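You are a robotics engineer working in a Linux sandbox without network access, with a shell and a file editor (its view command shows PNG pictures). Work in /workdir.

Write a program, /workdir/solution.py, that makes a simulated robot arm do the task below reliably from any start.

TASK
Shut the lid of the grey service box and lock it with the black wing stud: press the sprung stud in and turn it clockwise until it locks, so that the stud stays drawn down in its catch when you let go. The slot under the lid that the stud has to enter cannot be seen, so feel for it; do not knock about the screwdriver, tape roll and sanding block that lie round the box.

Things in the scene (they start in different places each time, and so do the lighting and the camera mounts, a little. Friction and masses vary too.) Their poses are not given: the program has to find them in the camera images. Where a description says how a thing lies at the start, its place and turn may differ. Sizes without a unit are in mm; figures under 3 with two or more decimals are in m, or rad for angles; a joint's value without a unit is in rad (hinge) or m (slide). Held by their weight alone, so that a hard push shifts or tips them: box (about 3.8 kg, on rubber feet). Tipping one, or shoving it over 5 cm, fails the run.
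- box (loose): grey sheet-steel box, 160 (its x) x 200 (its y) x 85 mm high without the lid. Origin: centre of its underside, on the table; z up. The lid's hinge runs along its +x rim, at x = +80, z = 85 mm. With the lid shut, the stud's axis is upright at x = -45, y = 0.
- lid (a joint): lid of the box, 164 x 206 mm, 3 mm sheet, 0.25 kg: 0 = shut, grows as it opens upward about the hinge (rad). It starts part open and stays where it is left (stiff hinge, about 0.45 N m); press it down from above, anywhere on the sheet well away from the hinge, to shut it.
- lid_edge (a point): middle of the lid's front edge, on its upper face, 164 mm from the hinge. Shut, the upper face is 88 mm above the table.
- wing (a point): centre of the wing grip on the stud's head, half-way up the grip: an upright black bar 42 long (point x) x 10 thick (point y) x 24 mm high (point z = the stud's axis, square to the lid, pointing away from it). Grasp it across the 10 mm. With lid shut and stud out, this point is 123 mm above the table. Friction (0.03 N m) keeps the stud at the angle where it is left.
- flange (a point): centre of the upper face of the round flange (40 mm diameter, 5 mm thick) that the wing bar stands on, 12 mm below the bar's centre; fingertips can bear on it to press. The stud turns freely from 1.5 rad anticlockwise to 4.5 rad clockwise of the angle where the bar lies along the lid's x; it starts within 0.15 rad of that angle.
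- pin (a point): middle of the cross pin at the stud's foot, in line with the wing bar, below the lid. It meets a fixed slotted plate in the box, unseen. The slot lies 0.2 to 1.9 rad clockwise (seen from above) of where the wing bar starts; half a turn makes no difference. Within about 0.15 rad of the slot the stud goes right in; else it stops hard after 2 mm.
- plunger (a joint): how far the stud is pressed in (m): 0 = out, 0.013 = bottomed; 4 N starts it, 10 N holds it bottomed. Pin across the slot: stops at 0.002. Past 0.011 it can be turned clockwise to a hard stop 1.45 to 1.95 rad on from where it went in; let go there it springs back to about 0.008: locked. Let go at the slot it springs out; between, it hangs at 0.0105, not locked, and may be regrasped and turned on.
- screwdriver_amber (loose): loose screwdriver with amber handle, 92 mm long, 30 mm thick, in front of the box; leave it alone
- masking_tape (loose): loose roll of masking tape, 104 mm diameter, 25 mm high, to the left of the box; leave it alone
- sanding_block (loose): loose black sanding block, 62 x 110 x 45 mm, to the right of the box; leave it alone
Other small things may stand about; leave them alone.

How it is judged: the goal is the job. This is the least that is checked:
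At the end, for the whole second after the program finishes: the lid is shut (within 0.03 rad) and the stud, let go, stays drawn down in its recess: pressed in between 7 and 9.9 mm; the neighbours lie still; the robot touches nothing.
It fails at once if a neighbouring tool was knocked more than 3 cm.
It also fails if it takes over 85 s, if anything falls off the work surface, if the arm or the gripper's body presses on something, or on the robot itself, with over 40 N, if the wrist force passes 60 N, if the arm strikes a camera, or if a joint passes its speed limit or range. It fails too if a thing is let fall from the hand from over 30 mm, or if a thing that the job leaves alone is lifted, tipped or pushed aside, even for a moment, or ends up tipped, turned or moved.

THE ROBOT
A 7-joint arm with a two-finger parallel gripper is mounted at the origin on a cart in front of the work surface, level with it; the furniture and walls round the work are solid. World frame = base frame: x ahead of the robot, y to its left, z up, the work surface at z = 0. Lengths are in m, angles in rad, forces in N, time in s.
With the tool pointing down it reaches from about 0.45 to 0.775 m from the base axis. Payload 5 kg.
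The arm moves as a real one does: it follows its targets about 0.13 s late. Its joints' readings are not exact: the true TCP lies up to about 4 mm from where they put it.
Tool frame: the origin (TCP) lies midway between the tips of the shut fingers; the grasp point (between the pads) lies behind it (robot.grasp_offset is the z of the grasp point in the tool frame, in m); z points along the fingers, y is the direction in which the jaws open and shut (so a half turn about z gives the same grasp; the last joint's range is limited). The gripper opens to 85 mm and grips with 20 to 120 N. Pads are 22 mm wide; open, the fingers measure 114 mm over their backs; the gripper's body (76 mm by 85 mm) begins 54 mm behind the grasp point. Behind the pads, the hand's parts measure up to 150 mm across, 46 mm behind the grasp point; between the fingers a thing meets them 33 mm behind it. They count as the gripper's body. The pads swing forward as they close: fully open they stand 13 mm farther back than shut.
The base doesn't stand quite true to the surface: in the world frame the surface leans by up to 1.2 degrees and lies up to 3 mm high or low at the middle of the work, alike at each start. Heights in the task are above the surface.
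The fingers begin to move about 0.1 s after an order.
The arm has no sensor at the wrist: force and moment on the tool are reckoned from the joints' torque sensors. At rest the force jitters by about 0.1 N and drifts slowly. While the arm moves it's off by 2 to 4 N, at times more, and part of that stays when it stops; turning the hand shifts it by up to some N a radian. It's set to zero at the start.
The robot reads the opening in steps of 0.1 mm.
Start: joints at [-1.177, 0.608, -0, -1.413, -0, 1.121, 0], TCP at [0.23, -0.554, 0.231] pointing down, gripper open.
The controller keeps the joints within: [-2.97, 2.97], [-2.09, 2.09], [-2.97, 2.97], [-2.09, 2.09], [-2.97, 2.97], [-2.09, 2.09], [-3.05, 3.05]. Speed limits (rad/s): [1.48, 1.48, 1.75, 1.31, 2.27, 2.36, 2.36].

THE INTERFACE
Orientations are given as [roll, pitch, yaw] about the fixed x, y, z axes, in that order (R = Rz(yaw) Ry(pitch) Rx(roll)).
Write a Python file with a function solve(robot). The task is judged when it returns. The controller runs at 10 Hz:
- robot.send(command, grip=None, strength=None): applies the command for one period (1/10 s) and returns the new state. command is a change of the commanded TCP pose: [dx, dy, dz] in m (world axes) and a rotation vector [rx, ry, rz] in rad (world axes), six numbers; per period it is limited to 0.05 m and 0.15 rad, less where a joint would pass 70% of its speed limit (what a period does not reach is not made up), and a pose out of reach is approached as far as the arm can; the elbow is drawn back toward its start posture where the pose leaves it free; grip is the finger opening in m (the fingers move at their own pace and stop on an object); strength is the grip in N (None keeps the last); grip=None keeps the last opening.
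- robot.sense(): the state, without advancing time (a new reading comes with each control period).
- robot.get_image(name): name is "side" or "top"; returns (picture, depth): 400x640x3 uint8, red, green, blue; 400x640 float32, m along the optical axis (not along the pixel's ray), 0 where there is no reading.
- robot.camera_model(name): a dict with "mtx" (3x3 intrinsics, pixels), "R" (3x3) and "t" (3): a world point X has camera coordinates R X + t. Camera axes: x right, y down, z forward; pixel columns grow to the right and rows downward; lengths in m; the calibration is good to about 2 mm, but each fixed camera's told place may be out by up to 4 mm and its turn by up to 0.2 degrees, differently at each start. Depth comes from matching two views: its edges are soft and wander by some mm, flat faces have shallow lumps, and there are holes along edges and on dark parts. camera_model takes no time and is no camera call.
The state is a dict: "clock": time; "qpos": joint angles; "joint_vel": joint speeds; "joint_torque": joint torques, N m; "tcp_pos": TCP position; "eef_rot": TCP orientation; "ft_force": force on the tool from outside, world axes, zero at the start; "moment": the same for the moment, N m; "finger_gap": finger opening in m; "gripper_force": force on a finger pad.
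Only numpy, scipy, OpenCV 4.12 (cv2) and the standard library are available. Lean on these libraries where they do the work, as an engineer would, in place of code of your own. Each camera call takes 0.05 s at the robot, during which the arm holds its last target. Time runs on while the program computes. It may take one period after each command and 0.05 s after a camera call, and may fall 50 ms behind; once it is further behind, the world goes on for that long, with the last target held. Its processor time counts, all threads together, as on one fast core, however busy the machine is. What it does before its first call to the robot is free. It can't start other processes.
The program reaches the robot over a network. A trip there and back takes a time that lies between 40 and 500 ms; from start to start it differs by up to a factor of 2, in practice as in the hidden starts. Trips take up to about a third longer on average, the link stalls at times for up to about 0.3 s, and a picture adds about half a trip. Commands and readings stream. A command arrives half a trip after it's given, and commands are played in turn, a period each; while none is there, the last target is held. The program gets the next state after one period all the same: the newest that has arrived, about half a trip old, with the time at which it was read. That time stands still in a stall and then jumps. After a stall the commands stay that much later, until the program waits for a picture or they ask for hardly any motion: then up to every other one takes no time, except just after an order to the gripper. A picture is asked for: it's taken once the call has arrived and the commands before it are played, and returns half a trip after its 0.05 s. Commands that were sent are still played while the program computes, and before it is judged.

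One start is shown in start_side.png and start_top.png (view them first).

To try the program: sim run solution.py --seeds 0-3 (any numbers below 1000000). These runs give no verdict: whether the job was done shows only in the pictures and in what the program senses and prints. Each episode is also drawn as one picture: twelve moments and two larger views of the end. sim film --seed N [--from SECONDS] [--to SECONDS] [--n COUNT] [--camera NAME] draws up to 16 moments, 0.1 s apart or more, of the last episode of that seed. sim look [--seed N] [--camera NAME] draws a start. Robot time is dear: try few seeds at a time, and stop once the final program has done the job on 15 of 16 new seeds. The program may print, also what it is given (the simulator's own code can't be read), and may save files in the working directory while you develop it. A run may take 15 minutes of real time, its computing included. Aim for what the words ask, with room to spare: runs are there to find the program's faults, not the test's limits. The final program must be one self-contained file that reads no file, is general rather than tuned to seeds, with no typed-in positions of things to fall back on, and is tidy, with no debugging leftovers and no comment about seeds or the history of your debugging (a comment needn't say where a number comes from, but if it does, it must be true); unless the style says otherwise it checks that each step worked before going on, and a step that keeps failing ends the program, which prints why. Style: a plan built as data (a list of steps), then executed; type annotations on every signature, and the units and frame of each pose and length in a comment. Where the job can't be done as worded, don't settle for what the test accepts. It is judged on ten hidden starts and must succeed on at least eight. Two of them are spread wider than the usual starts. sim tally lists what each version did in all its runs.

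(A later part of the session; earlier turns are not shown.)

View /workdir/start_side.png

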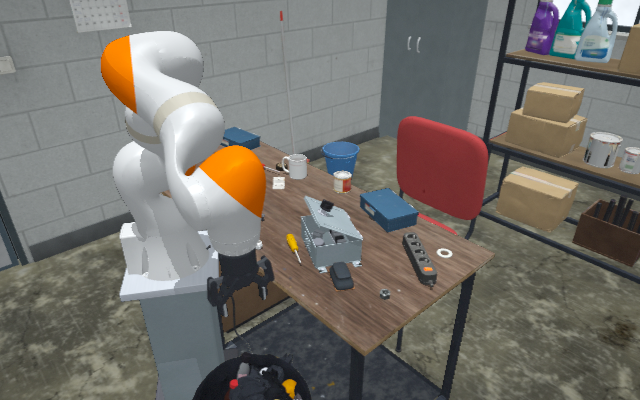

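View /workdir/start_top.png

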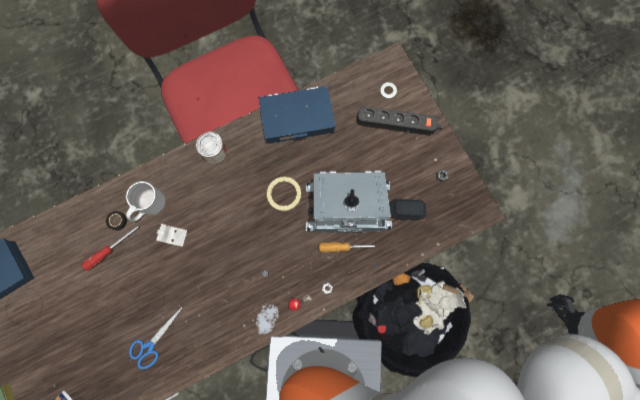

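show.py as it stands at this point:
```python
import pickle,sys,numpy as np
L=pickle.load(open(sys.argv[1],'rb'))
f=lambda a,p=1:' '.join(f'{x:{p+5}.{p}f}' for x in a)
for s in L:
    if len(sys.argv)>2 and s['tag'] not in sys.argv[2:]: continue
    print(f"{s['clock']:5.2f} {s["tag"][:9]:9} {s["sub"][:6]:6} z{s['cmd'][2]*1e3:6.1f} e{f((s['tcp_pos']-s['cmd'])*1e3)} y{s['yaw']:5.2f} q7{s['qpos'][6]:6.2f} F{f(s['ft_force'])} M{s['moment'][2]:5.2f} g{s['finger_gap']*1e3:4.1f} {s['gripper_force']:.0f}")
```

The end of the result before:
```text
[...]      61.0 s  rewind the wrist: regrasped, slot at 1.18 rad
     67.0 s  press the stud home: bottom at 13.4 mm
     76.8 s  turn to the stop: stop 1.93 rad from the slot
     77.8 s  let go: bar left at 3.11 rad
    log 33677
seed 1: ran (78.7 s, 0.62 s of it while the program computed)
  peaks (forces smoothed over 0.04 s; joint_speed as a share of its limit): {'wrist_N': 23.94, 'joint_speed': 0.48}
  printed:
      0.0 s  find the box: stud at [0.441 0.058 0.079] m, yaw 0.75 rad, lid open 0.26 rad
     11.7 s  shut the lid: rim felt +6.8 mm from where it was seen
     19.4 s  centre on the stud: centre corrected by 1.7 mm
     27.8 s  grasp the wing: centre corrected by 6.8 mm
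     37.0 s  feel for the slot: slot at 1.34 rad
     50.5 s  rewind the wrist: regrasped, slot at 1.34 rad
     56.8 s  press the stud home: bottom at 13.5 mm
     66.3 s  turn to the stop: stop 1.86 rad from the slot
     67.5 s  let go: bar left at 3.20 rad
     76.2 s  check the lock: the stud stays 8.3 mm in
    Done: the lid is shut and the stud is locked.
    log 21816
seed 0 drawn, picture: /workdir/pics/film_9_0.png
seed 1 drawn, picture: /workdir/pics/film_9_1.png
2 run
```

```bash
cd /workdir; cat > prof.py <<'E'
import pickle,sys,itertools
L=pickle.load(open(sys.argv[1],'rb'))
for tag,g in itertools.groupby(L,key=lambda s:s['tag']):
    g=list(g); print(tag,len(g),' '.join(f"{k}:{len(list(h))}" for k,h in itertools.groupby(g,key=lambda s:s['sub'])))
E
python3 prof.py data/log_33677.pkl; python3 prof.py data/log_21816.pkl; python3 show.py data/log_21816.pkl centre_lengthwise grasp_bar feel_for_slot | cut -c1-130
```

```bash
cd /workdir; python3 show.py data/log_21816.pkl turn_to_stop let_go check_lock | tail -n 150
```

```text
shut_lid 163 shut_lid:1 glide:20 settle:5 glide:9 settle:4 shut_lid:21 settle:4 press:92 glide:7
centre_lengthwise 88 set_gap:8 glide:11 settle:5 close_until:28 grasp_centred:1 glide:3 settle:4 set_gap:3 settle:4 close_until:10 grasp_centred:1 settle:4 grasp_centred:6
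grasp_bar 95 set_gap:5 glide:18 settle:5 set_gap:6 settle:4 close_until:42 grasp_centred:1 settle:4 grasp_centred:10
feel_for_slot 112 press:22 feel_for_slot:1 settle:4 turn_clockwise:53 press:13 feel_for_slot:1 settle:4 turn_clockwise:4 press:10
rewind_wrist 148 set_gap:4 glide:3 set_gap:7 glide:35 settle:5 set_gap:6 settle:4 close_until:41 grasp_centred:1 settle:4 press:38
press_home 61 press:56 press_home:1 settle:4
turn_to_stop 98 turn_clockwise:92 turn_to_stop:1 settle:5
let_go 10 set_gap:3 glide:7
check_lock 71 glide:3 settle:6 set_gap:4 glide:3 settle:6 press:49
shut_lid 109 shut_lid:1 glide:26 settle:5 glide:8 settle:5 shut_lid:12 settle:5 press:40 glide:7
centre_lengthwise 77 set_gap:7 glide:11 settle:5 close_until:27 grasp_centred:1 glide:3 settle:4 close_until:6 grasp_centred:1 settle:4 grasp_centred:8
grasp_bar 85 set_gap:5 glide:18 settle:4 set_gap:5 settle:4 close_until:15 grasp_centred:1 glide:3 settle:4 set_gap:3 settle:4 close_until:6 grasp_centred:1 settle:4 grasp_centred:8
feel_for_slot 91 press:15 feel_for_slot:1 settle:4 turn_clockwise:47 press:9 feel_for_slot:1 settle:4 turn_clockwise:4 press:6
rewind_wrist 135 set_gap:3 glide:3 set_gap:6 glide:35 settle:4 set_gap:5 settle:4 close_until:33 grasp_centred:1 settle:4 grasp_centred:4 press:33
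press_home 63 press:58 press_home:1 settle:4
turn_to_stop 96 turn_clockwise:90 turn_to_stop:1 settle:5
let_go 11 set_gap:4 glide:7
check_lock 87 glide:3 settle:6 set_gap:4 glide:3 settle:4 press:64 glide:3
withdraw 11 glide:5 settle:6
11.75 centre_le set_ga z 147.9 e   0.2    0.0   -5.3 y-0.82 q7  0.83 F   1.6    1.9   -1.3 M 0.17 g 0.0 0
11.85 centre_le set_ga z 147.9 e   0.1    0.1   -1.3 y-0.82 q7  0.83 F   0.9    0.2   -0.9 M 0.08 g 1.3 0
11.95 centre_le set_ga z 147.9 e   0.1    0.0   -0.2 y-0.82 q7  0.83 F   1.1    0.2   -1.6 M 0.08 g15.9 0
12.05 centre_le set_ga z 147.9 e   0.0   -0.0   -0.0 y-0.82 q7  0.83 F   1.2    0.1   -1.6 M 0.11 g30.7 0
12.14 centre_le set_ga z 147.9 e   0.0   -0.0   -0.0 y-0.82 q7  0.83 F   1.2    0.1   -1.7 M 0.12 g44.5 0
12.25 centre_le set_ga z 147.9 e  -0.0   -0.0   -0.0 y-0.82 q7  0.83 F   1.5    0.2   -1.8 M 0.11 g60.5 0
12.35 centre_le set_ga z 147.9 e  -0.0   -0.0    0.0 y-0.82 q7  0.83 F   1.4    0.0   -1.5 M 0.11 g74.5 0
12.45 centre_le glide  z 147.9 e   1.8   -3.0   -0.0 y-0.82 q7  0.83 F   1.4    0.0   -1.5 M 0.09 g76.0 0
12.55 centre_le glide  z 148.0 e   6.1   -9.9   -0.0 y-0.82 q7  0.83 F   1.7   -0.4   -1.2 M 0.10 g76.0 0
12.64 centre_le glide  z 148.0 e  10.9  -17.0   -0.1 y-0.82 q7  0.84 F   1.5    0.5    0.1 M 0.14 g76.0 0
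12.75 centre_le glide  z 148.1 e  13.7  -20.3   -0.1 y-0.82 q7  0.85 F   0.3    0.6    0.5 M 0.03 g76.0 0
12.84 centre_le glide  z 148.1 e  15.1  -21.2   -0.1 y-0.82 q7  0.87 F   2.2    0.9   -0.2 M 0.18 g76.0 0
12.94 centre_le glide  z 148.2 e  13.4  -17.7   -0.1 y-0.82 q7  0.90 F   1.9    2.0   -0.2 M 0.20 g76.0 0
13.05 centre_le glide  z 148.2 e   8.2  -10.4   -0.0 y-0.82 q7  0.92 F   1.6    1.2    0.9 M 0.17 g76.0 0
13.15 centre_le glide  z 142.3 e   3.2   -4.0    5.8 y-0.82 q7  0.94 F   0.9    1.0    0.5 M 0.12 g76.0 0
13.25 centre_le glide  z 129.4 e   0.8   -1.1   17.5 y-0.82 q7  0.94 F   1.3    2.0    1.9 M 0.17 g76.0 0
13.35 centre_le glide  z 116.5 e   0.2   -0.4   24.3 y-0.82 q7  0.95 F   1.8    1.7    3.1 M 0.20 g76.0 0
13.45 centre_le glide  z 110.7 e   0.1   -0.2   19.2 y-0.82 q7  0.95 F   1.9    2.3    2.7 M 0.23 g76.0 0
13.55 centre_le settle z 110.7 e  -0.0   -0.1    8.1 y-0.82 q7  0.95 F   2.6    2.9    0.1 M 0.29 g76.0 0
13.65 centre_le settle z 110.7 e  -0.1   -0.0    2.0 y-0.82 q7  0.95 F   2.0    1.9   -0.7 M 0.22 g76.0 0
13.75 centre_le settle z 110.7 e  -0.1   -0.0    0.4 y-0.82 q7  0.95 F   1.8    2.5    0.1 M 0.23 g76.0 0
13.85 centre_le settle z 110.7 e  -0.0   -0.0    0.1 y-0.82 q7  0.95 F   2.0    2.7   -0.2 M 0.25 g76.0 0
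13.95 centre_le settle z 110.7 e  -0.0   -0.0    0.0 y-0.82 q7  0.95 F   1.9    2.6   -0.2 M 0.24 g76.0 0
14.05 centre_le close_ z 110.7 e  -0.0   -0.0    0.0 y-0.82 q7  0.95 F   2.1    2.8   -0.3 M 0.25 g76.0 0
14.14 centre_le close_ z 110.7 e  -0.0    0.0    0.0 y-0.82 q7  0.95 F   1.9    2.6   -0.3 M 0.24 g75.5 0
14.25 centre_le close_ z 110.7 e   0.0   -0.0    0.0 y-0.82 q7  0.95 F   1.9    2.7   -0.1 M 0.25 g73.8 0
14.34 centre_le close_ z 110.7 e  -0.0   -0.0    0.0 y-0.82 q7  0.94 F   1.9    2.8   -0.3 M 0.25 g73.1 0
14.44 centre_le close_ z 110.7 e  -0.0   -0.0    0.0 y-0.82 q7  0.94 F   1.8    2.6   -0.5 M 0.24 g72.0 0
14.55 centre_le close_ z 110.7 e  -0.0   -0.0    0.0 y-0.82 q7  0.94 F   1.8    2.7   -0.3 M 0.24 g70.4 0
14.64 centre_le close_ z 110.7 e  -0.0   -0.0    0.0 y-0.82 q7  0.94 F   1.9    2.8   -0.3 M 0.25 g69.7 0
14.75 centre_le close_ z 110.7 e  -0.0   -0.0    0.0 y-0.82 q7  0.94 F   1.9    2.5   -0.3 M 0.24 g68.1 0
14.85 centre_le close_ z 110.7 e  -0.0   -0.0    0.0 y-0.82 q7  0.94 F   1.7    2.7   -0.3 M 0.25 g67.0 0
14.94 centre_le close_ z 110.7 e  -0.0   -0.0    0.0 y-0.82 q7  0.94 F   1.9    2.8   -0.4 M 0.25 g66.1 0
15.05 centre_le close_ z 110.7 e   0.0   -0.0    0.0 y-0.82 q7  0.94 F   1.7    2.8   -0.4 M 0.23 g64.5 0
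15.14 centre_le close_ z 110.7 e  -0.0    0.0    0.0 y-0.82 q7  0.94 F   2.0    2.6   -0.3 M 0.26 g63.7 0
15.25 centre_le close_ z 110.7 e  -0.0   -0.0    0.0 y-0.82 q7  0.94 F   1.9    2.7   -0.5 M 0.24 g62.2 0
15.35 centre_le close_ z 110.7 e  -0.0   -0.0    0.0 y-0.82 q7  0.94 F   1.9    2.7   -0.2 M 0.24 g61.0 0
15.45 centre_le close_ z 110.7 e  -0.0   -0.0    0.0 y-0.82 q7  0.94 F   1.9    2.4   -0.3 M 0.24 g59.8 0
15.54 centre_le close_ z 110.7 e  -0.0   -0.0    0.0 y-0.82 q7  0.94 F   2.0    2.6   -0.4 M 0.23 g58.8 0
15.65 centre_le close_ z 110.7 e  -0.0   -0.0    0.0 y-0.82 q7  0.94 F   2.0    2.6   -0.5 M 0.22 g57.2 0
15.75 centre_le close_ z 110.7 e  -0.0   -0.0    0.0 y-0.82 q7  0.94 F   1.7    2.6   -0.4 M 0.22 g56.1 0
15.85 centre_le close_ z 110.7 e  -0.0   -0.0    0.0 y-0.82 q7  0.94 F   1.9    2.7   -0.3 M 0.23 g54.9 0
15.95 centre_le close_ z 110.7 e  -0.0   -0.0    0.0 y-0.82 q7  0.94 F   1.8    2.5   -0.5 M 0.23 g53.7 0
16.05 centre_le close_ z 110.7 e  -0.0   -0.0    0.0 y-0.82 q7  0.94 F   1.9    2.7   -0.4 M 0.22 g52.3 0
16.15 centre_le close_ z 110.7 e  -0.0   -0.0    0.0 y-0.82 q7  0.94 F   2.0    2.7   -0.4 M 0.22 g51.1 0
16.25 centre_le close_ z 110.7 e  -0.0    0.0    0.0 y-0.82 q7  0.94 F   1.7    2.5   -0.5 M 0.23 g49.8 0
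16.35 centre_le close_ z 110.7 e  -0.0    0.0    0.0 y-0.82 q7  0.94 F   1.7    2.5   -0.4 M 0.22 g48.6 0
16.44 centre_le close_ z 110.7 e  -0.0   -0.0    0.0 y-0.82 q7  0.94 F   1.8    2.6   -0.5 M 0.23 g47.6 0
16.55 centre_le close_ z 110.7 e  -0.0   -0.0    0.0 y-0.82 q7  0.94 F   1.5    2.7   -0.5 M 0.23 g46.0 0
16.64 centre_le close_ z 110.7 e   0.1    0.0    0.0 y-0.82 q7  0.94 F   3.0    4.5    2.1 M 0.23 g45.1 2
16.75 centre_le grasp_ z 110.7 e   0.3    0.2    0.1 y-0.82 q7  0.94 F   5.2    7.6    3.2 M 0.22 g43.8 3
16.85 centre_le glide  z 110.7 e   0.1   -0.1    0.2 y-0.82 q7  0.94 F   1.5    3.1    0.6 M 0.20 g44.8 0
16.95 centre_le glide  z 110.7 e  -1.1   -1.0   -0.0 y-0.82 q7  0.95 F   1.1    1.9   -0.5 M 0.16 g47.1 0
17.05 centre_le glide  z 110.7 e  -1.1   -1.0   -0.0 y-0.82 q7  0.95 F   1.3    1.9   -0.2 M 0.19 g47.1 0
17.15 centre_le settle z 110.7 e  -0.5   -0.5   -0.0 y-0.82 q7  0.95 F   1.2    2.3   -0.2 M 0.17 g47.1 0
17.24 centre_le settle z 110.7 e  -0.1   -0.1   -0.0 y-0.82 q7  0.95 F   1.1    2.6   -0.4 M 0.17 g47.1 0
17.35 centre_le settle z 110.7 e  -0.0   -0.0   -0.0 y-0.82 q7  0.95 F   1.0    2.4   -0.5 M 0.16 g47.1 0
17.44 centre_le settle z 110.7 e  -0.0   -0.0   -0.0 y-0.82 q7  0.95 F   1.0    2.3   -0.2 M 0.16 g47.1 0
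17.55 centre_le close_ z 110.7 e  -0.0   -0.0    0.0 y-0.82 q7  0.95 F   1.0    2.3   -0.3 M 0.17 g47.1 0
17.65 centre_le close_ z 110.7 e  -0.0   -0.0    0.0 y-0.82 q7  0.95 F   1.0    2.3   -0.4 M 0.16 g46.2 0
17.74 centre_le close_ z 110.7 e  -0.0   -0.0    0.0 y-0.82 q7  0.95 F   1.1    2.5   -0.4 M 0.17 g45.3 0
17.85 centre_le close_ z 110.7 e  -0.0   -0.0    0.0 y-0.82 q7  0.95 F   1.2    2.5   -0.2 M 0.17 g43.7 0
17.94 centre_le close_ z 110.7 e  -0.0   -0.0    0.0 y-0.82 q7  0.95 F   0.8    2.0    0.8 M 0.16 g42.8 0
18.04 centre_le close_ z 110.7 e  -0.1   -0.1    0.0 y-0.82 q7  0.95 F  -1.4   -0.1    2.7 M 0.11 g41.8 9
18.15 centre_le grasp_ z 110.7 e  -0.2   -0.1    0.0 y-0.82 q7  0.95 F  -1.2    0.2    2.8 M 0.12 g41.4 25
18.24 centre_le settle z 110.7 e  -0.2   -0.1    0.0 y-0.82 q7  0.95 F  -1.1    0.3    3.0 M 0.13 g41.4 25
18.35 centre_le settle z 110.7 e  -0.2   -0.1    0.0 y-0.82 q7  0.95 F  -1.0    0.2    2.9 M 0.12 g41.4 25
18.45 centre_le settle z 110.7 e  -0.2   -0.1    0.0 y-0.82 q7  0.95 F  -1.3    0.3    2.9 M 0.11 g41.4 25
18.54 centre_le settle z 110.7 e  -0.2   -0.1    0.0 y-0.82 q7  0.95 F  -1.1    0.3    2.9 M 0.10 g41.4 25
18.64 centre_le grasp_ z 110.7 e  -0.1   -0.1    0.0 y-0.82 q7  0.95 F  -1.0    0.2    3.0 M 0.11 g41.4 25
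18.74 centre_le grasp_ z 110.7 e  -0.1   -0.1    0.0 y-0.82 q7  0.95 F  -1.1    0.4    2.9 M 0.10 g41.4 25
18.85 centre_le grasp_ z 110.7 e  -0.0   -0.0    0.0 y-0.82 q7  0.95 F  -0.5    0.4    3.0 M 0.11 g41.4 25
18.95 centre_le grasp_ z 110.7 e   0.0   -0.0    0.0 y-0.82 q7  0.95 F  -0.2    0.4    2.7 M 0.11 g41.4 25
19.04 centre_le grasp_ z 110.7 e   0.0   -0.0    0.0 y-0.82 q7  0.95 F  -0.0    0.4    2.8 M 0.12 g41.4 25
19.15 centre_le grasp_ z 110.7 e   0.0   -0.0    0.0 y-0.82 q7  0.95 F   0.1    0.7    2.8 M 0.12 g41.4 25
19.25 centre_le grasp_ z 110.7 e   0.1    0.0    0.0 y-0.82 q7  0.95 F   0.3    0.9    3.2 M 0.11 g41.4 25
19.35 centre_le grasp_ z 110.7 e   0.1    0.0    0.1 y-0.82 q7  0.95 F   0.5    2.0    2.8 M 0.13 g41.4 25
19.45 grasp_bar set_ga z 110.7 e   0.1    0.0    0.1 y-0.82 q7  0.94 F   0.8    1.9    3.0 M 0.12 g41.4 25
19.54 grasp_bar set_ga z 110.7 e   0.1    0.0    0.1 y-0.82 q7  0.94 F   0.6    1.9    3.0 M 0.14 g42.0 9
19.65 grasp_bar set_ga z 110.7 e   0.0    0.0    0.0 y-0.82 q7  0.94 F   1.2    2.0   -0.3 M 0.15 g57.0 0
19.75 grasp_bar set_ga z 110.7 e  -0.0   -0.0    0.0 y-0.82 q7  0.94 F   1.0    2.0   -0.3 M 0.14 g71.2 0
19.84 grasp_bar set_ga z 110.7 e   0.0   -0.0    0.0 y-0.82 q7  0.94 F   1.0    1.8   -0.1 M 0.14 g76.0 0
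19.95 grasp_bar glide  z 110.7 e  -0.0   -0.0    0.0 y-0.80 q7  0.94 F   1.0    2.0   -0.1 M 0.13 g76.0 0
20.05 grasp_bar glide  z 110.7 e  -0.0   -0.0    0.0 y-0.76 q7  0.94 F   0.7    1.8   -0.4 M 0.12 g76.0 0
20.15 grasp_bar glide  z 110.7 e  -0.0    0.0   -0.0 y-0.70 q7  0.93 F   0.9    2.0   -0.7 M 0.15 g76.0 0
20.24 grasp_bar glide  z 110.7 e  -0.0    0.0   -0.0 y-0.62 q7  0.90 F   0.3    1.5   -0.7 M 0.08 g76.0 0
20.34 grasp_bar glide  z 110.7 e  -0.0    0.0   -0.0 y-0.52 q7  0.85 F   1.0    2.6   -1.5 M 0.17 g76.0 0
20.44 grasp_bar glide  z 110.7 e  -0.0    0.0   -0.0 y-0.41 q7  0.78 F   2.2    2.1   -1.2 M 0.24 g76.0 0
20.54 grasp_bar glide  z 110.7 e  -0.0    0.0   -0.0 y-0.29 q7  0.71 F   2.9    1.6    0.8 M 0.27 g76.0 0
20.65 grasp_bar glide  z 110.7 e  -0.0   -0.0   -0.0 y-0.16 q7  0.61 F   2.5    0.4    1.3 M 0.16 g76.0 0
20.75 grasp_bar glide  z 110.7 e  -0.0   -0.0   -0.0 y-0.03 q7  0.51 F   0.5    1.3    1.8 M 0.11 g76.0 0
20.85 grasp_bar glide  z 110.7 e  -0.1    0.0   -0.0 y 0.10 q7  0.40 F   1.1    2.0   -0.5 M 0.20 g76.0 0
20.95 grasp_bar glide  z 110.7 e  -0.1   -0.0   -0.0 y 0.23 q7  0.29 F   1.5    3.8    0.0 M 0.35 g76.0 0
21.05 grasp_bar glide  z 110.7 e  -0.1   -0.0   -0.1 y 0.35 q7  0.18 F   1.7    3.1    0.1 M 0.27 g76.0 0
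21.15 grasp_bar glide  z 110.7 e  -0.1   -0.0   -0.1 y 0.46 q7  0.08 F   2.3    2.9   -1.4 M 0.26 g76.0 0
21.25 grasp_bar glide  z 110.7 e  -0.1   -0.0   -0.0 y 0.56 q7 -0.02 F   1.9    4.5   -1.0 M 0.36 g76.0 0
21.35 grasp_bar glide  z 110.7 e  -0.0   -0.0   -0.0 y 0.64 q7 -0.12 F   0.8    5.1    0.0 M 0.40 g76.0 0
21.45 grasp_bar glide  z 110.7 e  -0.0   -0.0   -0.0 y 0.70 q7 -0.21 F   0.5    5.7    0.7 M 0.45 g76.0 0
21.55 grasp_bar glide  z 110.7 e  -0.0   -0.0   -0.0 y 0.74 q7 -0.28 F   1.5    6.5    1.3 M 0.47 g76.0 0
21.65 grasp_bar glide  z 110.7 e  -0.0   -0.0   -0.0 y 0.75 q7 -0.33 F   0.5    5.7    0.9 M 0.41 g76.0 0
21.75 grasp_bar settle z 110.7 e  -0.0   -0.0   -0.0 y 0.75 q7 -0.37 F   0.3    5.9    0.7 M 0.43 g76.0 0
21.85 grasp_bar settle z 110.7 e  -0.0   -0.0   -0.0 y 0.75 q7 -0.38 F   0.8    6.4    1.0 M 0.45 g76.0 0
21.94 grasp_bar settle z 110.7 e  -0.0   -0.0   -0.0 y 0.75 q7 -0.39 F   0.4    6.0    0.8 M 0.44 g76.0 0
22.05 grasp_bar settle z 110.7 e  -0.0   -0.0    0.0 y 0.75 q7 -0.39 F   0.5    5.9    0.7 M 0.45 g76.0 0
22.15 grasp_bar set_ga z 110.7 e  -0.0   -0.0    0.0 y 0.75 q7 -0.39 F   0.3    6.1    0.9 M 0.44 g76.0 0
22.25 grasp_bar set_ga z 110.7 e  -0.0    0.0    0.0 y 0.75 q7 -0.39 F   0.5    6.1    0.6 M 0.44 g74.7 0
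22.35 grasp_bar set_ga z 110.7 e  -0.0    0.0    0.0 y 0.75 q7 -0.39 F   0.5    6.0    0.9 M 0.45 g60.8 0
22.45 grasp_bar set_ga z 110.7 e  -0.0   -0.0    0.0 y 0.75 q7 -0.39 F   0.4    6.0    0.6 M 0.44 g45.8 0
22.55 grasp_bar set_ga z 110.7 e  -0.0    0.0    0.0 y 0.75 q7 -0.39 F   0.3    6.0    0.8 M 0.44 g40.0 0
22.65 grasp_bar settle z 110.7 e  -0.0   -0.0    0.0 y 0.75 q7 -0.39 F   0.3    6.0    0.6 M 0.44 g40.0 0
22.75 grasp_bar settle z 110.7 e  -0.0    0.0    0.0 y 0.75 q7 -0.39 F   0.3    6.0    0.8 M 0.43 g40.0 0
22.85 grasp_bar settle z 110.7 e  -0.0    0.0    0.0 y 0.75 q7 -0.39 F   0.4    5.9    0.6 M 0.42 g40.0 0
22.94 grasp_bar settle z 110.7 e  -0.0    0.0    0.0 y 0.75 q7 -0.39 F   0.5    6.2    0.7 M 0.44 g40.0 0
23.05 grasp_bar close_ z 110.7 e  -0.0   -0.0    0.0 y 0.75 q7 -0.39 F   0.3    6.2    0.7 M 0.45 g40.0 0
23.15 grasp_bar close_ z 110.7 e  -0.0   -0.0    0.0 y 0.75 q7 -0.39 F   0.1    6.0    1.0 M 0.44 g39.2 0
23.25 grasp_bar close_ z 110.7 e  -0.0   -0.0    0.0 y 0.75 q7 -0.39 F   0.4    5.9    0.9 M 0.43 g37.8 0
23.35 grasp_bar close_ z 110.7 e  -0.0   -0.0    0.0 y 0.75 q7 -0.39 F   0.4    6.0    0.8 M 0.43 g36.6 0
23.45 grasp_bar close_ z 110.7 e  -0.0   -0.0    0.0 y 0.75 q7 -0.39 F   0.4    6.2    0.9 M 0.43 g35.3 0
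23.54 grasp_bar close_ z 110.7 e  -0.0   -0.0    0.0 y 0.75 q7 -0.39 F   0.4    6.1    1.0 M 0.44 g34.3 0
23.65 grasp_bar close_ z 110.7 e  -0.0   -0.0    0.0 y 0.75 q7 -0.39 F   0.2    6.0    0.8 M 0.44 g32.7 0
23.75 grasp_bar close_ z 110.7 e   0.0   -0.0    0.0 y 0.75 q7 -0.39 F   0.4    6.2    0.8 M 0.45 g31.6 0
23.84 grasp_bar close_ z 110.7 e  -0.0   -0.0    0.0 y 0.75 q7 -0.39 F   0.4    6.0    0.8 M 0.44 g30.7 0
23.94 grasp_bar close_ z 110.7 e  -0.0   -0.0    0.0 y 0.75 q7 -0.39 F   0.7    6.1    0.8 M 0.45 g29.4 0
24.05 grasp_bar close_ z 110.7 e  -0.0    0.0    0.0 y 0.75 q7 -0.39 F   0.3    6.0    0.8 M 0.44 g28.1 0
24.15 grasp_bar close_ z 110.7 e  -0.0   -0.0    0.0 y 0.75 q7 -0.39 F   0.5    6.1    0.7 M 0.44 g26.8 0
24.25 grasp_bar close_ z 110.7 e  -0.0    0.0    0.0 y 0.75 q7 -0.39 F   0.4    6.1    0.9 M 0.43 g25.6 0
24.34 grasp_bar close_ z 110.7 e  -0.0   -0.0    0.0 y 0.75 q7 -0.39 F   0.4    6.1    0.8 M 0.44 g24.6 0
24.45 grasp_bar close_ z 110.7 e   0.0   -0.0    0.0 y 0.75 q7 -0.39 F   2.7    3.6    2.3 M 0.40 g23.1 2
24.55 grasp_bar grasp_ z 110.7 e   0.2   -0.1    0.1 y 0.75 q7 -0.39 F   4.5    3.0    2.3 M 0.40 g22.0 2
24.64 grasp_bar glide  z 110.7 e  -1.0    1.2    0.1 y 0.75 q7 -0.39 F   3.1    4.2    0.4 M 0.41 g22.2 1
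24.75 grasp_bar glide  z 110.7 e  -3.5    3.7    0.0 y 0.75 q7 -0.39 F   0.4    6.8    0.6 M 0.45 g25.0 0
24.84 grasp_bar glide  z 110.7 e  -3.7    3.9    0.0 y 0.75 q7 -0.39 F  -0.0    6.3    0.9 M 0.45 g25.0 0
24.95 grasp_bar settle z 110.7 e  -1.6    1.7    0.0 y 0.75 q7 -0.41 F   1.1    6.5    0.1 M 0.46 g25.0 0
25.04 grasp_bar settle z 110.7 e  -0.5    0.5   -0.0 y 0.75 q7 -0.42 F   1.2    6.0    0.4 M 0.43 g25.0 0
25.15 grasp_bar settle z 110.7 e  -0.1    0.1   -0.0 y 0.75 q7 -0.43 F   1.1    6.4    0.5 M 0.44 g25.0 0
25.24 grasp_bar settle z 110.7 e  -0.0    0.0   -0.0 y 0.75 q7 -0.43 F   1.2    6.6    0.5 M 0.46 g25.0 0
25.35 grasp_bar set_ga z 110.7 e  -0.0    0.0    0.0 y 0.75 q7 -0.43 F   1.1    6.5    0.4 M 0.46 g25.0 0
25.45 grasp_bar set_ga z 110.7 e  -0.0    0.0    0.0 y 0.75 q7 -0.43 F   1.3    6.6    0.6 M 0.44 g23.7 0
25.55 grasp_bar set_ga z 110.7 e  -0.0    0.0    0.0 y 0.75 q7 -0.43 F   1.2    6.7    0.3 M 0.46 g16.0 0
25.65 grasp_bar settle z 110.7 e  -0.0   -0.0    0.0 y 0.75 q7 -0.43 F   1.3    6.8    0.5 M 0.45 g16.0 0
25.75 grasp_bar settle z 110.7 e  -0.0   -0.0    0.0 y 0.75 q7 -0.43 F   1.3    6.9    0.5 M 0.46 g16.0 0
25.85 grasp_bar settle z 110.7 e  -0.0   -0.0    0.0 y 0.75 q7 -0.43 F   1.5    6.9    0.4 M 0.46 g16.0 0
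25.94 grasp_bar settle z 110.7 e  -0.0   -0.0    0.0 y 0.75 q7 -0.43 F   1.3    6.8    0.8 M 0.47 g16.0 0
26.04 grasp_bar close_ z 110.7 e  -0.0   -0.0    0.0 y 0.75 q7 -0.43 F   1.3    6.7    0.6 M 0.46 g16.0 0
26.15 grasp_bar close_ z 110.7 e  -0.0   -0.0   -0.0 y 0.75 q7 -0.43 F   1.3    6.9    0.4 M 0.45 g15.1 0
26.25 grasp_bar close_ z 110.7 e  -0.0   -0.0    0.0 y 0.75 q7 -0.43 F   1.3    6.8    0.4 M 0.46 g13.8 0
26.34 grasp_bar close_ z 110.7 e  -0.0   -0.0    0.0 y 0.75 q7 -0.43 F   1.4    6.9    0.6 M 0.46 g12.8 0
26.45 grasp_bar close_ z 110.7 e  -0.0    0.0    0.0 y 0.75 q7 -0.43 F  -0.1    7.8    1.4 M 0.43 g11.2 1
26.55 grasp_bar close_ z 110.7 e  -0.1    0.1   -0.0 y 0.75 q7 -0.43 F  -2.7   10.6    3.5 M 0.42 g10.1 3
26.65 grasp_bar grasp_ z 110.7 e  -0.2    0.2   -0.0 y 0.75 q7 -0.43 F  -2.5   10.6    3.7 M 0.42 g 9.5 26
26.75 grasp_bar settle z 110.7 e  -0.2    0.2   -0.0 y 0.75 q7 -0.43 F  -2.4   10.6    3.5 M 0.42 g 9.5 26
26.84 grasp_bar settle z 110.7 e  -0.2    0.2   -0.0 y 0.75 q7 -0.43 F  -2.5   10.7    3.6 M 0.43 g 9.5 26
26.95 grasp_bar settle z 110.7 e  -0.2    0.2   -0.0 y 0.75 q7 -0.43 F  -2.3   10.7    3.6 M 0.44 g 9.5 26
27.05 grasp_bar settle z 110.7 e  -0.2    0.2   -0.0 y 0.75 q7 -0.43 F  -2.5   10.6    3.7 M 0.40 g 9.5 26
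27.14 grasp_bar grasp_ z 110.7 e  -0.2    0.1   -0.0 y 0.75 q7 -0.43 F  -2.5   10.7    3.5 M 0.41 g 9.5 26
27.25 grasp_bar grasp_ z 110.7 e  -0.1    0.1   -0.0 y 0.75 q7 -0.43 F  -2.3   10.4    3.6 M 0.44 g 9.5 26
27.35 grasp_bar grasp_ z 110.7 e  -0.1    0.0   -0.0 y 0.75 q7 -0.43 F  -1.9    9.7    3.8 M 0.43 g 9.5 26
27.45 grasp_bar grasp_ z 110.7 e  -0.0   -0.0    0.0 y 0.75 q7 -0.43 F  -1.2    9.2    3.1 M 0.42 g 9.5 26
27.55 grasp_bar grasp_ z 110.7 e  -0.0   -0.0    0.0 y 0.75 q7 -0.43 F  -1.0    8.1    3.4 M 0.42 g 9.5 26
27.65 grasp_bar grasp_ z 110.7 e  -0.0   -0.1    0.0 y 0.75 q7 -0.44 F  -0.6    7.4    3.2 M 0.42 g 9.5 26
27.75 grasp_bar grasp_ z 110.7 e  -0.0   -0.1    0.0 y 0.75 q7 -0.44 F  -0.3    6.9    3.5 M 0.43 g 9.5 26
27.84 grasp_bar grasp_ z 110.7 e  -0.0   -0.1    0.0 y 0.75 q7 -0.45 F  -0.0    6.6    3.5 M 0.42 g 9.5 26
27.95 feel_for_ press  z 110.3 e  -0.0   -0.0    0.4 y 0.75 q7 -0.45 F   0.0    6.5    3.2 M 0.45 g 9.5 26
28.05 feel_for_ press  z 110.0 e  -0.0   -0.0    0.6 y 0.75 q7 -0.46 F   0.5    6.1    3.6 M 0.41 g 9.5 26
28.15 feel_for_ press  z 109.9 e  -0.0   -0.0    0.4 y 0.75 q7 -0.46 F   0.6    6.2    3.7 M 0.41 g 9.5 26
28.25 feel_for_ press  z 109.7 e  -0.0   -0.0    0.5 y 0.75 q7 -0.46 F   0.6    5.9    3.5 M 0.39 g 9.5 26
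28.34 feel_for_ press  z 109.4 e  -0.0   -0.0    0.6 y 0.75 q7 -0.46 F   0.9    5.8    3.6 M 0.39 g 9.5 26
28.45 feel_for_ press  z 109.3 e  -0.0   -0.0    0.4 y 0.75 q7 -0.47 F   0.6    5.7    3.9 M 0.36 g 9.5 26
28.54 feel_for_ press  z 109.0 e  -0.0   -0.0    0.5 y 0.75 q7 -0.47 F   0.5    5.3    4.0 M 0.37 g 9.5 26
28.65 feel_for_ press  z 108.8 e  -0.0   -0.0    0.5 y 0.75 q7 -0.47 F   0.4    5.5    4.0 M 0.36 g 9.5 26
28.75 feel_for_ press  z 108.6 e  -0.0   -0.0    0.5 y 0.75 q7 -0.47 F   0.7    5.5    3.9 M 0.35 g 9.5 26
28.85 feel_for_ press  z 108.4 e  -0.0   -0.0    0.5 y 0.75 q7 -0.48 F   0.6    5.6    3.8 M 0.36 g 9.5 26
28.95 feel_for_ press  z 108.2 e  -0.0   -0.0    0.5 y 0.75 q7 -0.48 F   0.7    5.6    4.3 M 0.37 g 9.5 26
29.05 feel_for_ press  z 108.0 e  -0.0   -0.0    0.5 y 0.75 q7 -0.48 F   0.2    5.6    8.4 M 0.37 g 9.5 27
29.15 feel_for_ press  z 107.8 e   0.0   -0.1    0.6 y 0.75 q7 -0.49 F  -0.5    5.8   12.5 M 0.38 g 9.5 27
29.25 feel_for_ press  z 107.7 e   0.0   -0.1    0.6 y 0.75 q7 -0.49 F  -1.5    5.4   16.8 M 0.39 g 9.5 28
29.35 feel_for_ press  z 108.2 e   0.1   -0.0   -0.1 y 0.75 q7 -0.49 F  -2.5    5.0   20.3 M 0.39 g 9.5 28
29.45 feel_for_ feel_f z 108.0 e   0.1   -0.1    0.1 y 0.75 q7 -0.50 F  -2.2    5.2   18.4 M 0.39 g 9.5 28
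29.55 feel_for_ settle z 108.0 e   0.0   -0.1    0.3 y 0.75 q7 -0.50 F  -1.4    5.5   14.3 M 0.40 g 9.5 27
29.64 feel_for_ settle z 108.0 e   0.0   -0.1    0.2 y 0.75 q7 -0.50 F  -1.3    5.5   14.9 M 0.39 g 9.5 27
29.75 feel_for_ settle z 108.0 e   0.0   -0.1    0.2 y 0.75 q7 -0.50 F  -1.2    5.4   15.3 M 0.40 g 9.5 27
29.85 feel_for_ settle z 108.0 e   0.0   -0.1    0.2 y 0.75 q7 -0.51 F  -1.2    5.4   15.2 M 0.41 g 9.5 27
29.95 feel_for_ turn_c z 108.0 e   0.0   -0.0    0.2 y 0.72 q7 -0.51 F  -1.3    6.3   15.2 M 0.41 g 9.5 27
30.04 feel_for_ turn_c z 108.1 e   0.0   -0.1    0.2 y 0.68 q7 -0.50 F  -1.7    5.0   15.5 M 0.46 g 9.5 27
30.15 feel_for_ turn_c z 108.1 e   0.0   -0.1    0.2 y 0.67 q7 -0.48 F  -2.7    5.6   15.6 M 0.53 g 9.5 27
30.24 feel_for_ turn_c z 108.1 e   0.0   -0.0    0.2 y 0.64 q7 -0.45 F  -1.8    6.5   14.4 M 0.57 g 9.5 27
30.35 feel_for_ turn_c z 108.1 e   0.0   -0.0    0.2 y 0.61 q7 -0.44 F  -2.2    6.3   14.6 M 0.59 g 9.5 27
30.44 feel_for_ turn_c z 108.1 e   0.0   -0.0    0.2 y 0.59 q7 -0.42 F  -1.1    7.1   14.1 M 0.62 g 9.5 27
30.55 feel_for_ turn_c z 108.1 e   0.0   -0.0    0.2 y 0.56 q7 -0.39 F  -1.4    7.2   14.1 M 0.64 g 9.5 27
30.64 feel_for_ turn_c z 108.1 e  -0.0   -0.0    0.2 y 0.53 q7 -0.38 F  -2.0    6.9   13.6 M 0.65 g 9.5 27
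30.74 feel_for_ turn_c z 108.1 e  -0.0   -0.0    0.2 y 0.51 q7 -0.36 F  -1.7    7.5   13.5 M 0.67 g 9.5 27
30.85 feel_for_ turn_c z 108.1 e  -0.0   -0.0    0.2 y 0.49 q7 -0.34 F  -1.2    6.6   14.1 M 0.62 g 9.5 27
30.95 feel_for_ turn_c z 108.1 e  -0.0   -0.0    0.2 y 0.46 q7 -0.32 F  -1.4    6.3   13.8 M 0.60 g 9.5 27
31.05 feel_for_ turn_c z 108.1 e  -0.0   -0.0    0.2 y 0.43 q7 -0.30 F  -1.9    5.5   13.2 M 0.52 g 9.5 27
31.15 feel_for_ turn_c z 108.1 e  -0.0   -0.0    0.2 y 0.41 q7 -0.28 F  -2.3    6.1   13.5 M 0.59 g 9.5 27
31.25 feel_for_ turn_c z 108.1 e  -0.0   -0.0    0.2 y 0.38 q7 -0.26 F  -2.3    5.3   13.6 M 0.53 g 9.5 27
31.35 feel_for_ turn_c z 108.1 e  -0.0   -0.0    0.2 y 0.35 q7 -0.24 F  -2.6    4.3   13.4 M 0.45 g 9.5 27
31.45 feel_for_ turn_c z 108.1 e  -0.0   -0.0    0.2 y 0.33 q7 -0.22 F  -2.8    4.0   13.8 M 0.43 g 9.5 27
31.54 feel_for_ turn_c z 108.1 e  -0.1   -0.0    0.2 y 0.30 q7 -0.20 F  -2.8    3.6   13.5 M 0.38 g 9.5 27
31.65 feel_for_ turn_c z 108.1 e  -0.1   -0.0    0.2 y 0.28 q7 -0.18 F  -3.8    4.6   14.1 M 0.47 g 9.5 27
31.75 feel_for_ turn_c z 108.1 e  -0.1   -0.0    0.2 y 0.25 q7 -0.16 F  -3.9    4.4   13.1 M 0.45 g 9.5 27
31.84 feel_for_ turn_c z 108.1 e  -0.1    0.0    0.2 y 0.22 q7 -0.14 F  -4.3    4.5   13.8 M 0.47 g 9.5 27
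31.95 feel_for_ turn_c z 108.1 e  -0.1    0.0    0.2 y 0.20 q7 -0.12 F  -4.0    5.6   12.9 M 0.55 g 9.5 27
32.05 feel_for_ turn_c z 108.1 e  -0.1    0.0    0.2 y 0.17 q7 -0.10 F  -3.4    5.5   13.4 M 0.54 g 9.5 27
32.15 feel_for_ turn_c z 108.1 e  -0.1    0.0    0.2 y 0.15 q7 -0.08 F  -4.0    5.0   13.1 M 0.49 g 9.5 27
32.25 feel_for_ turn_c z 108.1 e  -0.1    0.0    0.2 y 0.12 q7 -0.05 F  -3.5    4.4   13.1 M 0.43 g 9.5 27
32.35 feel_for_ turn_c z 108.1 e  -0.1    0.0    0.2 y 0.09 q7 -0.03 F  -4.1    4.9   13.4 M 0.45 g 9.5 27
32.45 feel_for_ turn_c z 108.1 e  -0.1    0.0    0.2 y 0.07 q7 -0.01 F  -3.8    5.0   14.0 M 0.47 g 9.5 27
32.55 feel_for_ turn_c z 108.1 e  -0.1    0.0    0.2 y 0.04 q7  0.01 F  -4.5    4.7   13.6 M 0.42 g 9.5 27
32.65 feel_for_ turn_c z 108.1 e  -0.1    0.0    0.2 y 0.02 q7  0.03 F  -4.1    4.4   13.3 M 0.40 g 9.5 27
32.74 feel_for_ turn_c z 108.1 e  -0.1    0.0    0.2 y-0.01 q7  0.05 F  -4.7    4.3   14.1 M 0.38 g 9.5 27
32.85 feel_for_ turn_c z 108.1 e  -0.1    0.0    0.2 y-0.03 q7  0.07 F  -4.3    4.6   13.4 M 0.42 g 9.5 27
32.95 feel_for_ turn_c z 108.1 e  -0.1    0.0    0.2 y-0.06 q7  0.10 F  -4.2    4.5   13.9 M 0.38 g 9.5 27
33.04 feel_for_ turn_c z 108.1 e  -0.1    0.1    0.2 y-0.09 q7  0.12 F  -4.6    4.2   13.5 M 0.35 g 9.5 27
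33.15 feel_for_ turn_c z 108.1 e  -0.1    0.1    0.1 y-0.11 q7  0.14 F  -4.5    4.0   12.8 M 0.32 g 9.5 27
33.25 feel_for_ turn_c z 108.1 e  -0.1    0.1    0.2 y-0.14 q7  0.16 F  -4.4    4.4   13.4 M 0.33 g 9.5 27
33.35 feel_for_ turn_c z 108.1 e  -0.1    0.1    0.1 y-0.16 q7  0.18 F  -4.2    4.2   12.9 M 0.33 g 9.5 27
33.45 feel_for_ turn_c z 108.0 e  -0.1    0.1    0.1 y-0.19 q7  0.20 F  -4.0    4.0   12.0 M 0.30 g 9.5 27
33.55 feel_for_ turn_c z 108.0 e  -0.1    0.1    0.2 y-0.22 q7  0.23 F  -4.4    4.3   12.2 M 0.30 g 9.5 27
33.65 feel_for_ turn_c z 108.0 e  -0.1    0.1    0.1 y-0.24 q7  0.25 F  -4.5    3.8   11.6 M 0.24 g 9.5 27
33.75 feel_for_ turn_c z 108.0 e  -0.1    0.1    0.1 y-0.27 q7  0.27 F  -3.7    4.2   11.2 M 0.30 g 9.5 27
33.85 feel_for_ turn_c z 108.0 e  -0.2    0.1    0.1 y-0.29 q7  0.29 F  -3.7    4.5   10.6 M 0.32 g 9.5 27
33.95 feel_for_ turn_c z 108.0 e  -0.2    0.1    0.2 y-0.32 q7  0.32 F  -3.7    4.2   10.5 M 0.28 g 9.5 27
34.04 feel_for_ turn_c z 108.0 e  -0.2    0.1    0.2 y-0.35 q7  0.34 F  -2.6    3.7    9.5 M 0.29 g 9.5 27
34.14 feel_for_ turn_c z 108.0 e  -0.2    0.1    0.2 y-0.37 q7  0.36 F  -2.1    4.1    9.4 M 0.31 g 9.5 27
34.24 feel_for_ turn_c z 107.9 e  -0.2    0.1    0.1 y-0.40 q7  0.38 F  -2.3    4.3    9.5 M 0.30 g 9.5 27
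34.34 feel_for_ turn_c z 107.9 e  -0.2    0.1    0.1 y-0.42 q7  0.40 F  -2.5    3.6    9.1 M 0.21 g 9.5 27
34.44 feel_for_ turn_c z 107.9 e  -0.2    0.1    0.1 y-0.45 q7  0.43 F  -2.6    3.7    8.8 M 0.21 g 9.5 26
34.54 feel_for_ turn_c z 107.9 e  -0.2    0.1    0.1 y-0.47 q7  0.45 F  -2.4    4.2    7.6 M 0.23 g 9.5 26
34.65 feel_for_ press  z 107.5 e  -0.2    0.1    0.5 y-0.47 q7  0.47 F  -1.8    4.1    7.4 M 0.24 g 9.5 26
34.74 feel_for_ press  z 107.2 e  -0.1    0.1    0.6 y-0.47 q7  0.49 F  -2.1    4.1    6.3 M 0.20 g 9.5 26
34.84 feel_for_ press  z 107.2 e  -0.1    0.1    0.4 y-0.47 q7  0.49 F  -1.6    3.7    8.0 M 0.22 g 9.5 26
34.95 feel_for_ press  z 106.9 e  -0.1    0.1    0.5 y-0.47 q7  0.49 F  -1.6    3.2    8.6 M 0.21 g 9.5 26
35.05 feel_for_ press  z 106.7 e  -0.1    0.1    0.5 y-0.47 q7  0.50 F  -2.0    3.6    8.7 M 0.21 g 9.5 26
35.14 feel_for_ press  z 106.5 e  -0.1    0.1    0.5 y-0.47 q7  0.50 F  -2.0    4.0   10.4 M 0.22 g 9.5 27
35.25 feel_for_ press  z 106.3 e  -0.1    0.1    0.5 y-0.47 q7  0.50 F  -2.8    3.6   13.1 M 0.21 g 9.5 27
35.35 feel_for_ press  z 106.1 e  -0.1    0.1    0.6 y-0.47 q7  0.50 F  -3.0    3.4   14.8 M 0.17 g 9.5 27
35.45 feel_for_ press  z 106.7 e  -0.1    0.1   -0.1 y-0.47 q7  0.50 F  -3.8    3.4   16.7 M 0.11 g 9.5 28
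35.55 feel_for_ feel_f z 106.5 e  -0.1    0.1    0.0 y-0.47 q7  0.50 F  -3.6    3.6   14.3 M 0.12 g 9.5 27
35.65 feel_for_ settle z 106.5 e  -0.1    0.1    0.2 y-0.47 q7  0.50 F  -3.1    2.8   11.5 M 0.10 g 9.5 27
35.74 feel_for_ settle z 106.5 e  -0.1    0.1    0.2 y-0.47 q7  0.50 F  -3.2    2.9   12.8 M 0.12 g 9.5 27
35.85 feel_for_ settle z 106.5 e  -0.1    0.1    0.2 y-0.47 q7  0.50 F  -3.1    3.0   12.9 M 0.12 g 9.5 27
35.95 feel_for_ settle z 106.5 e  -0.1    0.1    0.2 y-0.47 q7  0.50 F  -3.2    2.9   13.0 M 0.11 g 9.5 27
36.05 feel_for_ turn_c z 106.5 e  -0.1    0.1    0.2 y-0.51 q7  0.50 F  -3.2    2.9   13.1 M 0.11 g 9.5 27
36.14 feel_for_ turn_c z 106.5 e  -0.1    0.1    0.2 y-0.54 q7  0.51 F  -3.4    3.8   12.7 M 0.15 g 9.5 27
36.25 feel_for_ turn_c z 106.5 e  -0.1    0.1    0.1 y-0.56 q7  0.53 F  -3.5    4.6    9.5 M 0.14 g 9.5 27
36.35 feel_for_ turn_c z 106.5 e  -0.2    0.1    0.1 y-0.59 q7  0.55 F  -2.6    4.6    7.6 M 0.20 g 9.5 26
36.45 feel_for_ press  z 106.1 e  -0.2    0.1    0.5 y-0.59 q7  0.57 F  -2.3    4.2    6.6 M 0.19 g 9.5 26
36.55 feel_for_ press  z 105.8 e  -0.1    0.1    0.6 y-0.59 q7  0.59 F  -1.7    4.0    4.9 M 0.21 g 9.5 26
36.65 feel_for_ press  z 105.7 e  -0.1    0.1    0.4 y-0.59 q7  0.60 F  -1.3    3.8    5.0 M 0.18 g 9.5 26
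36.74 feel_for_ press  z 105.5 e  -0.1    0.1    0.5 y-0.59 q7  0.60 F  -1.3    3.5    5.4 M 0.20 g 9.5 26
36.84 feel_for_ press  z 105.2 e  -0.1    0.1    0.5 y-0.59 q7  0.60 F  -1.4    3.6    5.5 M 0.17 g 9.5 26
36.95 feel_for_ press  z 105.1 e  -0.1    0.1    0.5 y-0.59 q7  0.61 F  -1.2    3.2    5.6 M 0.17 g 9.5 26
```

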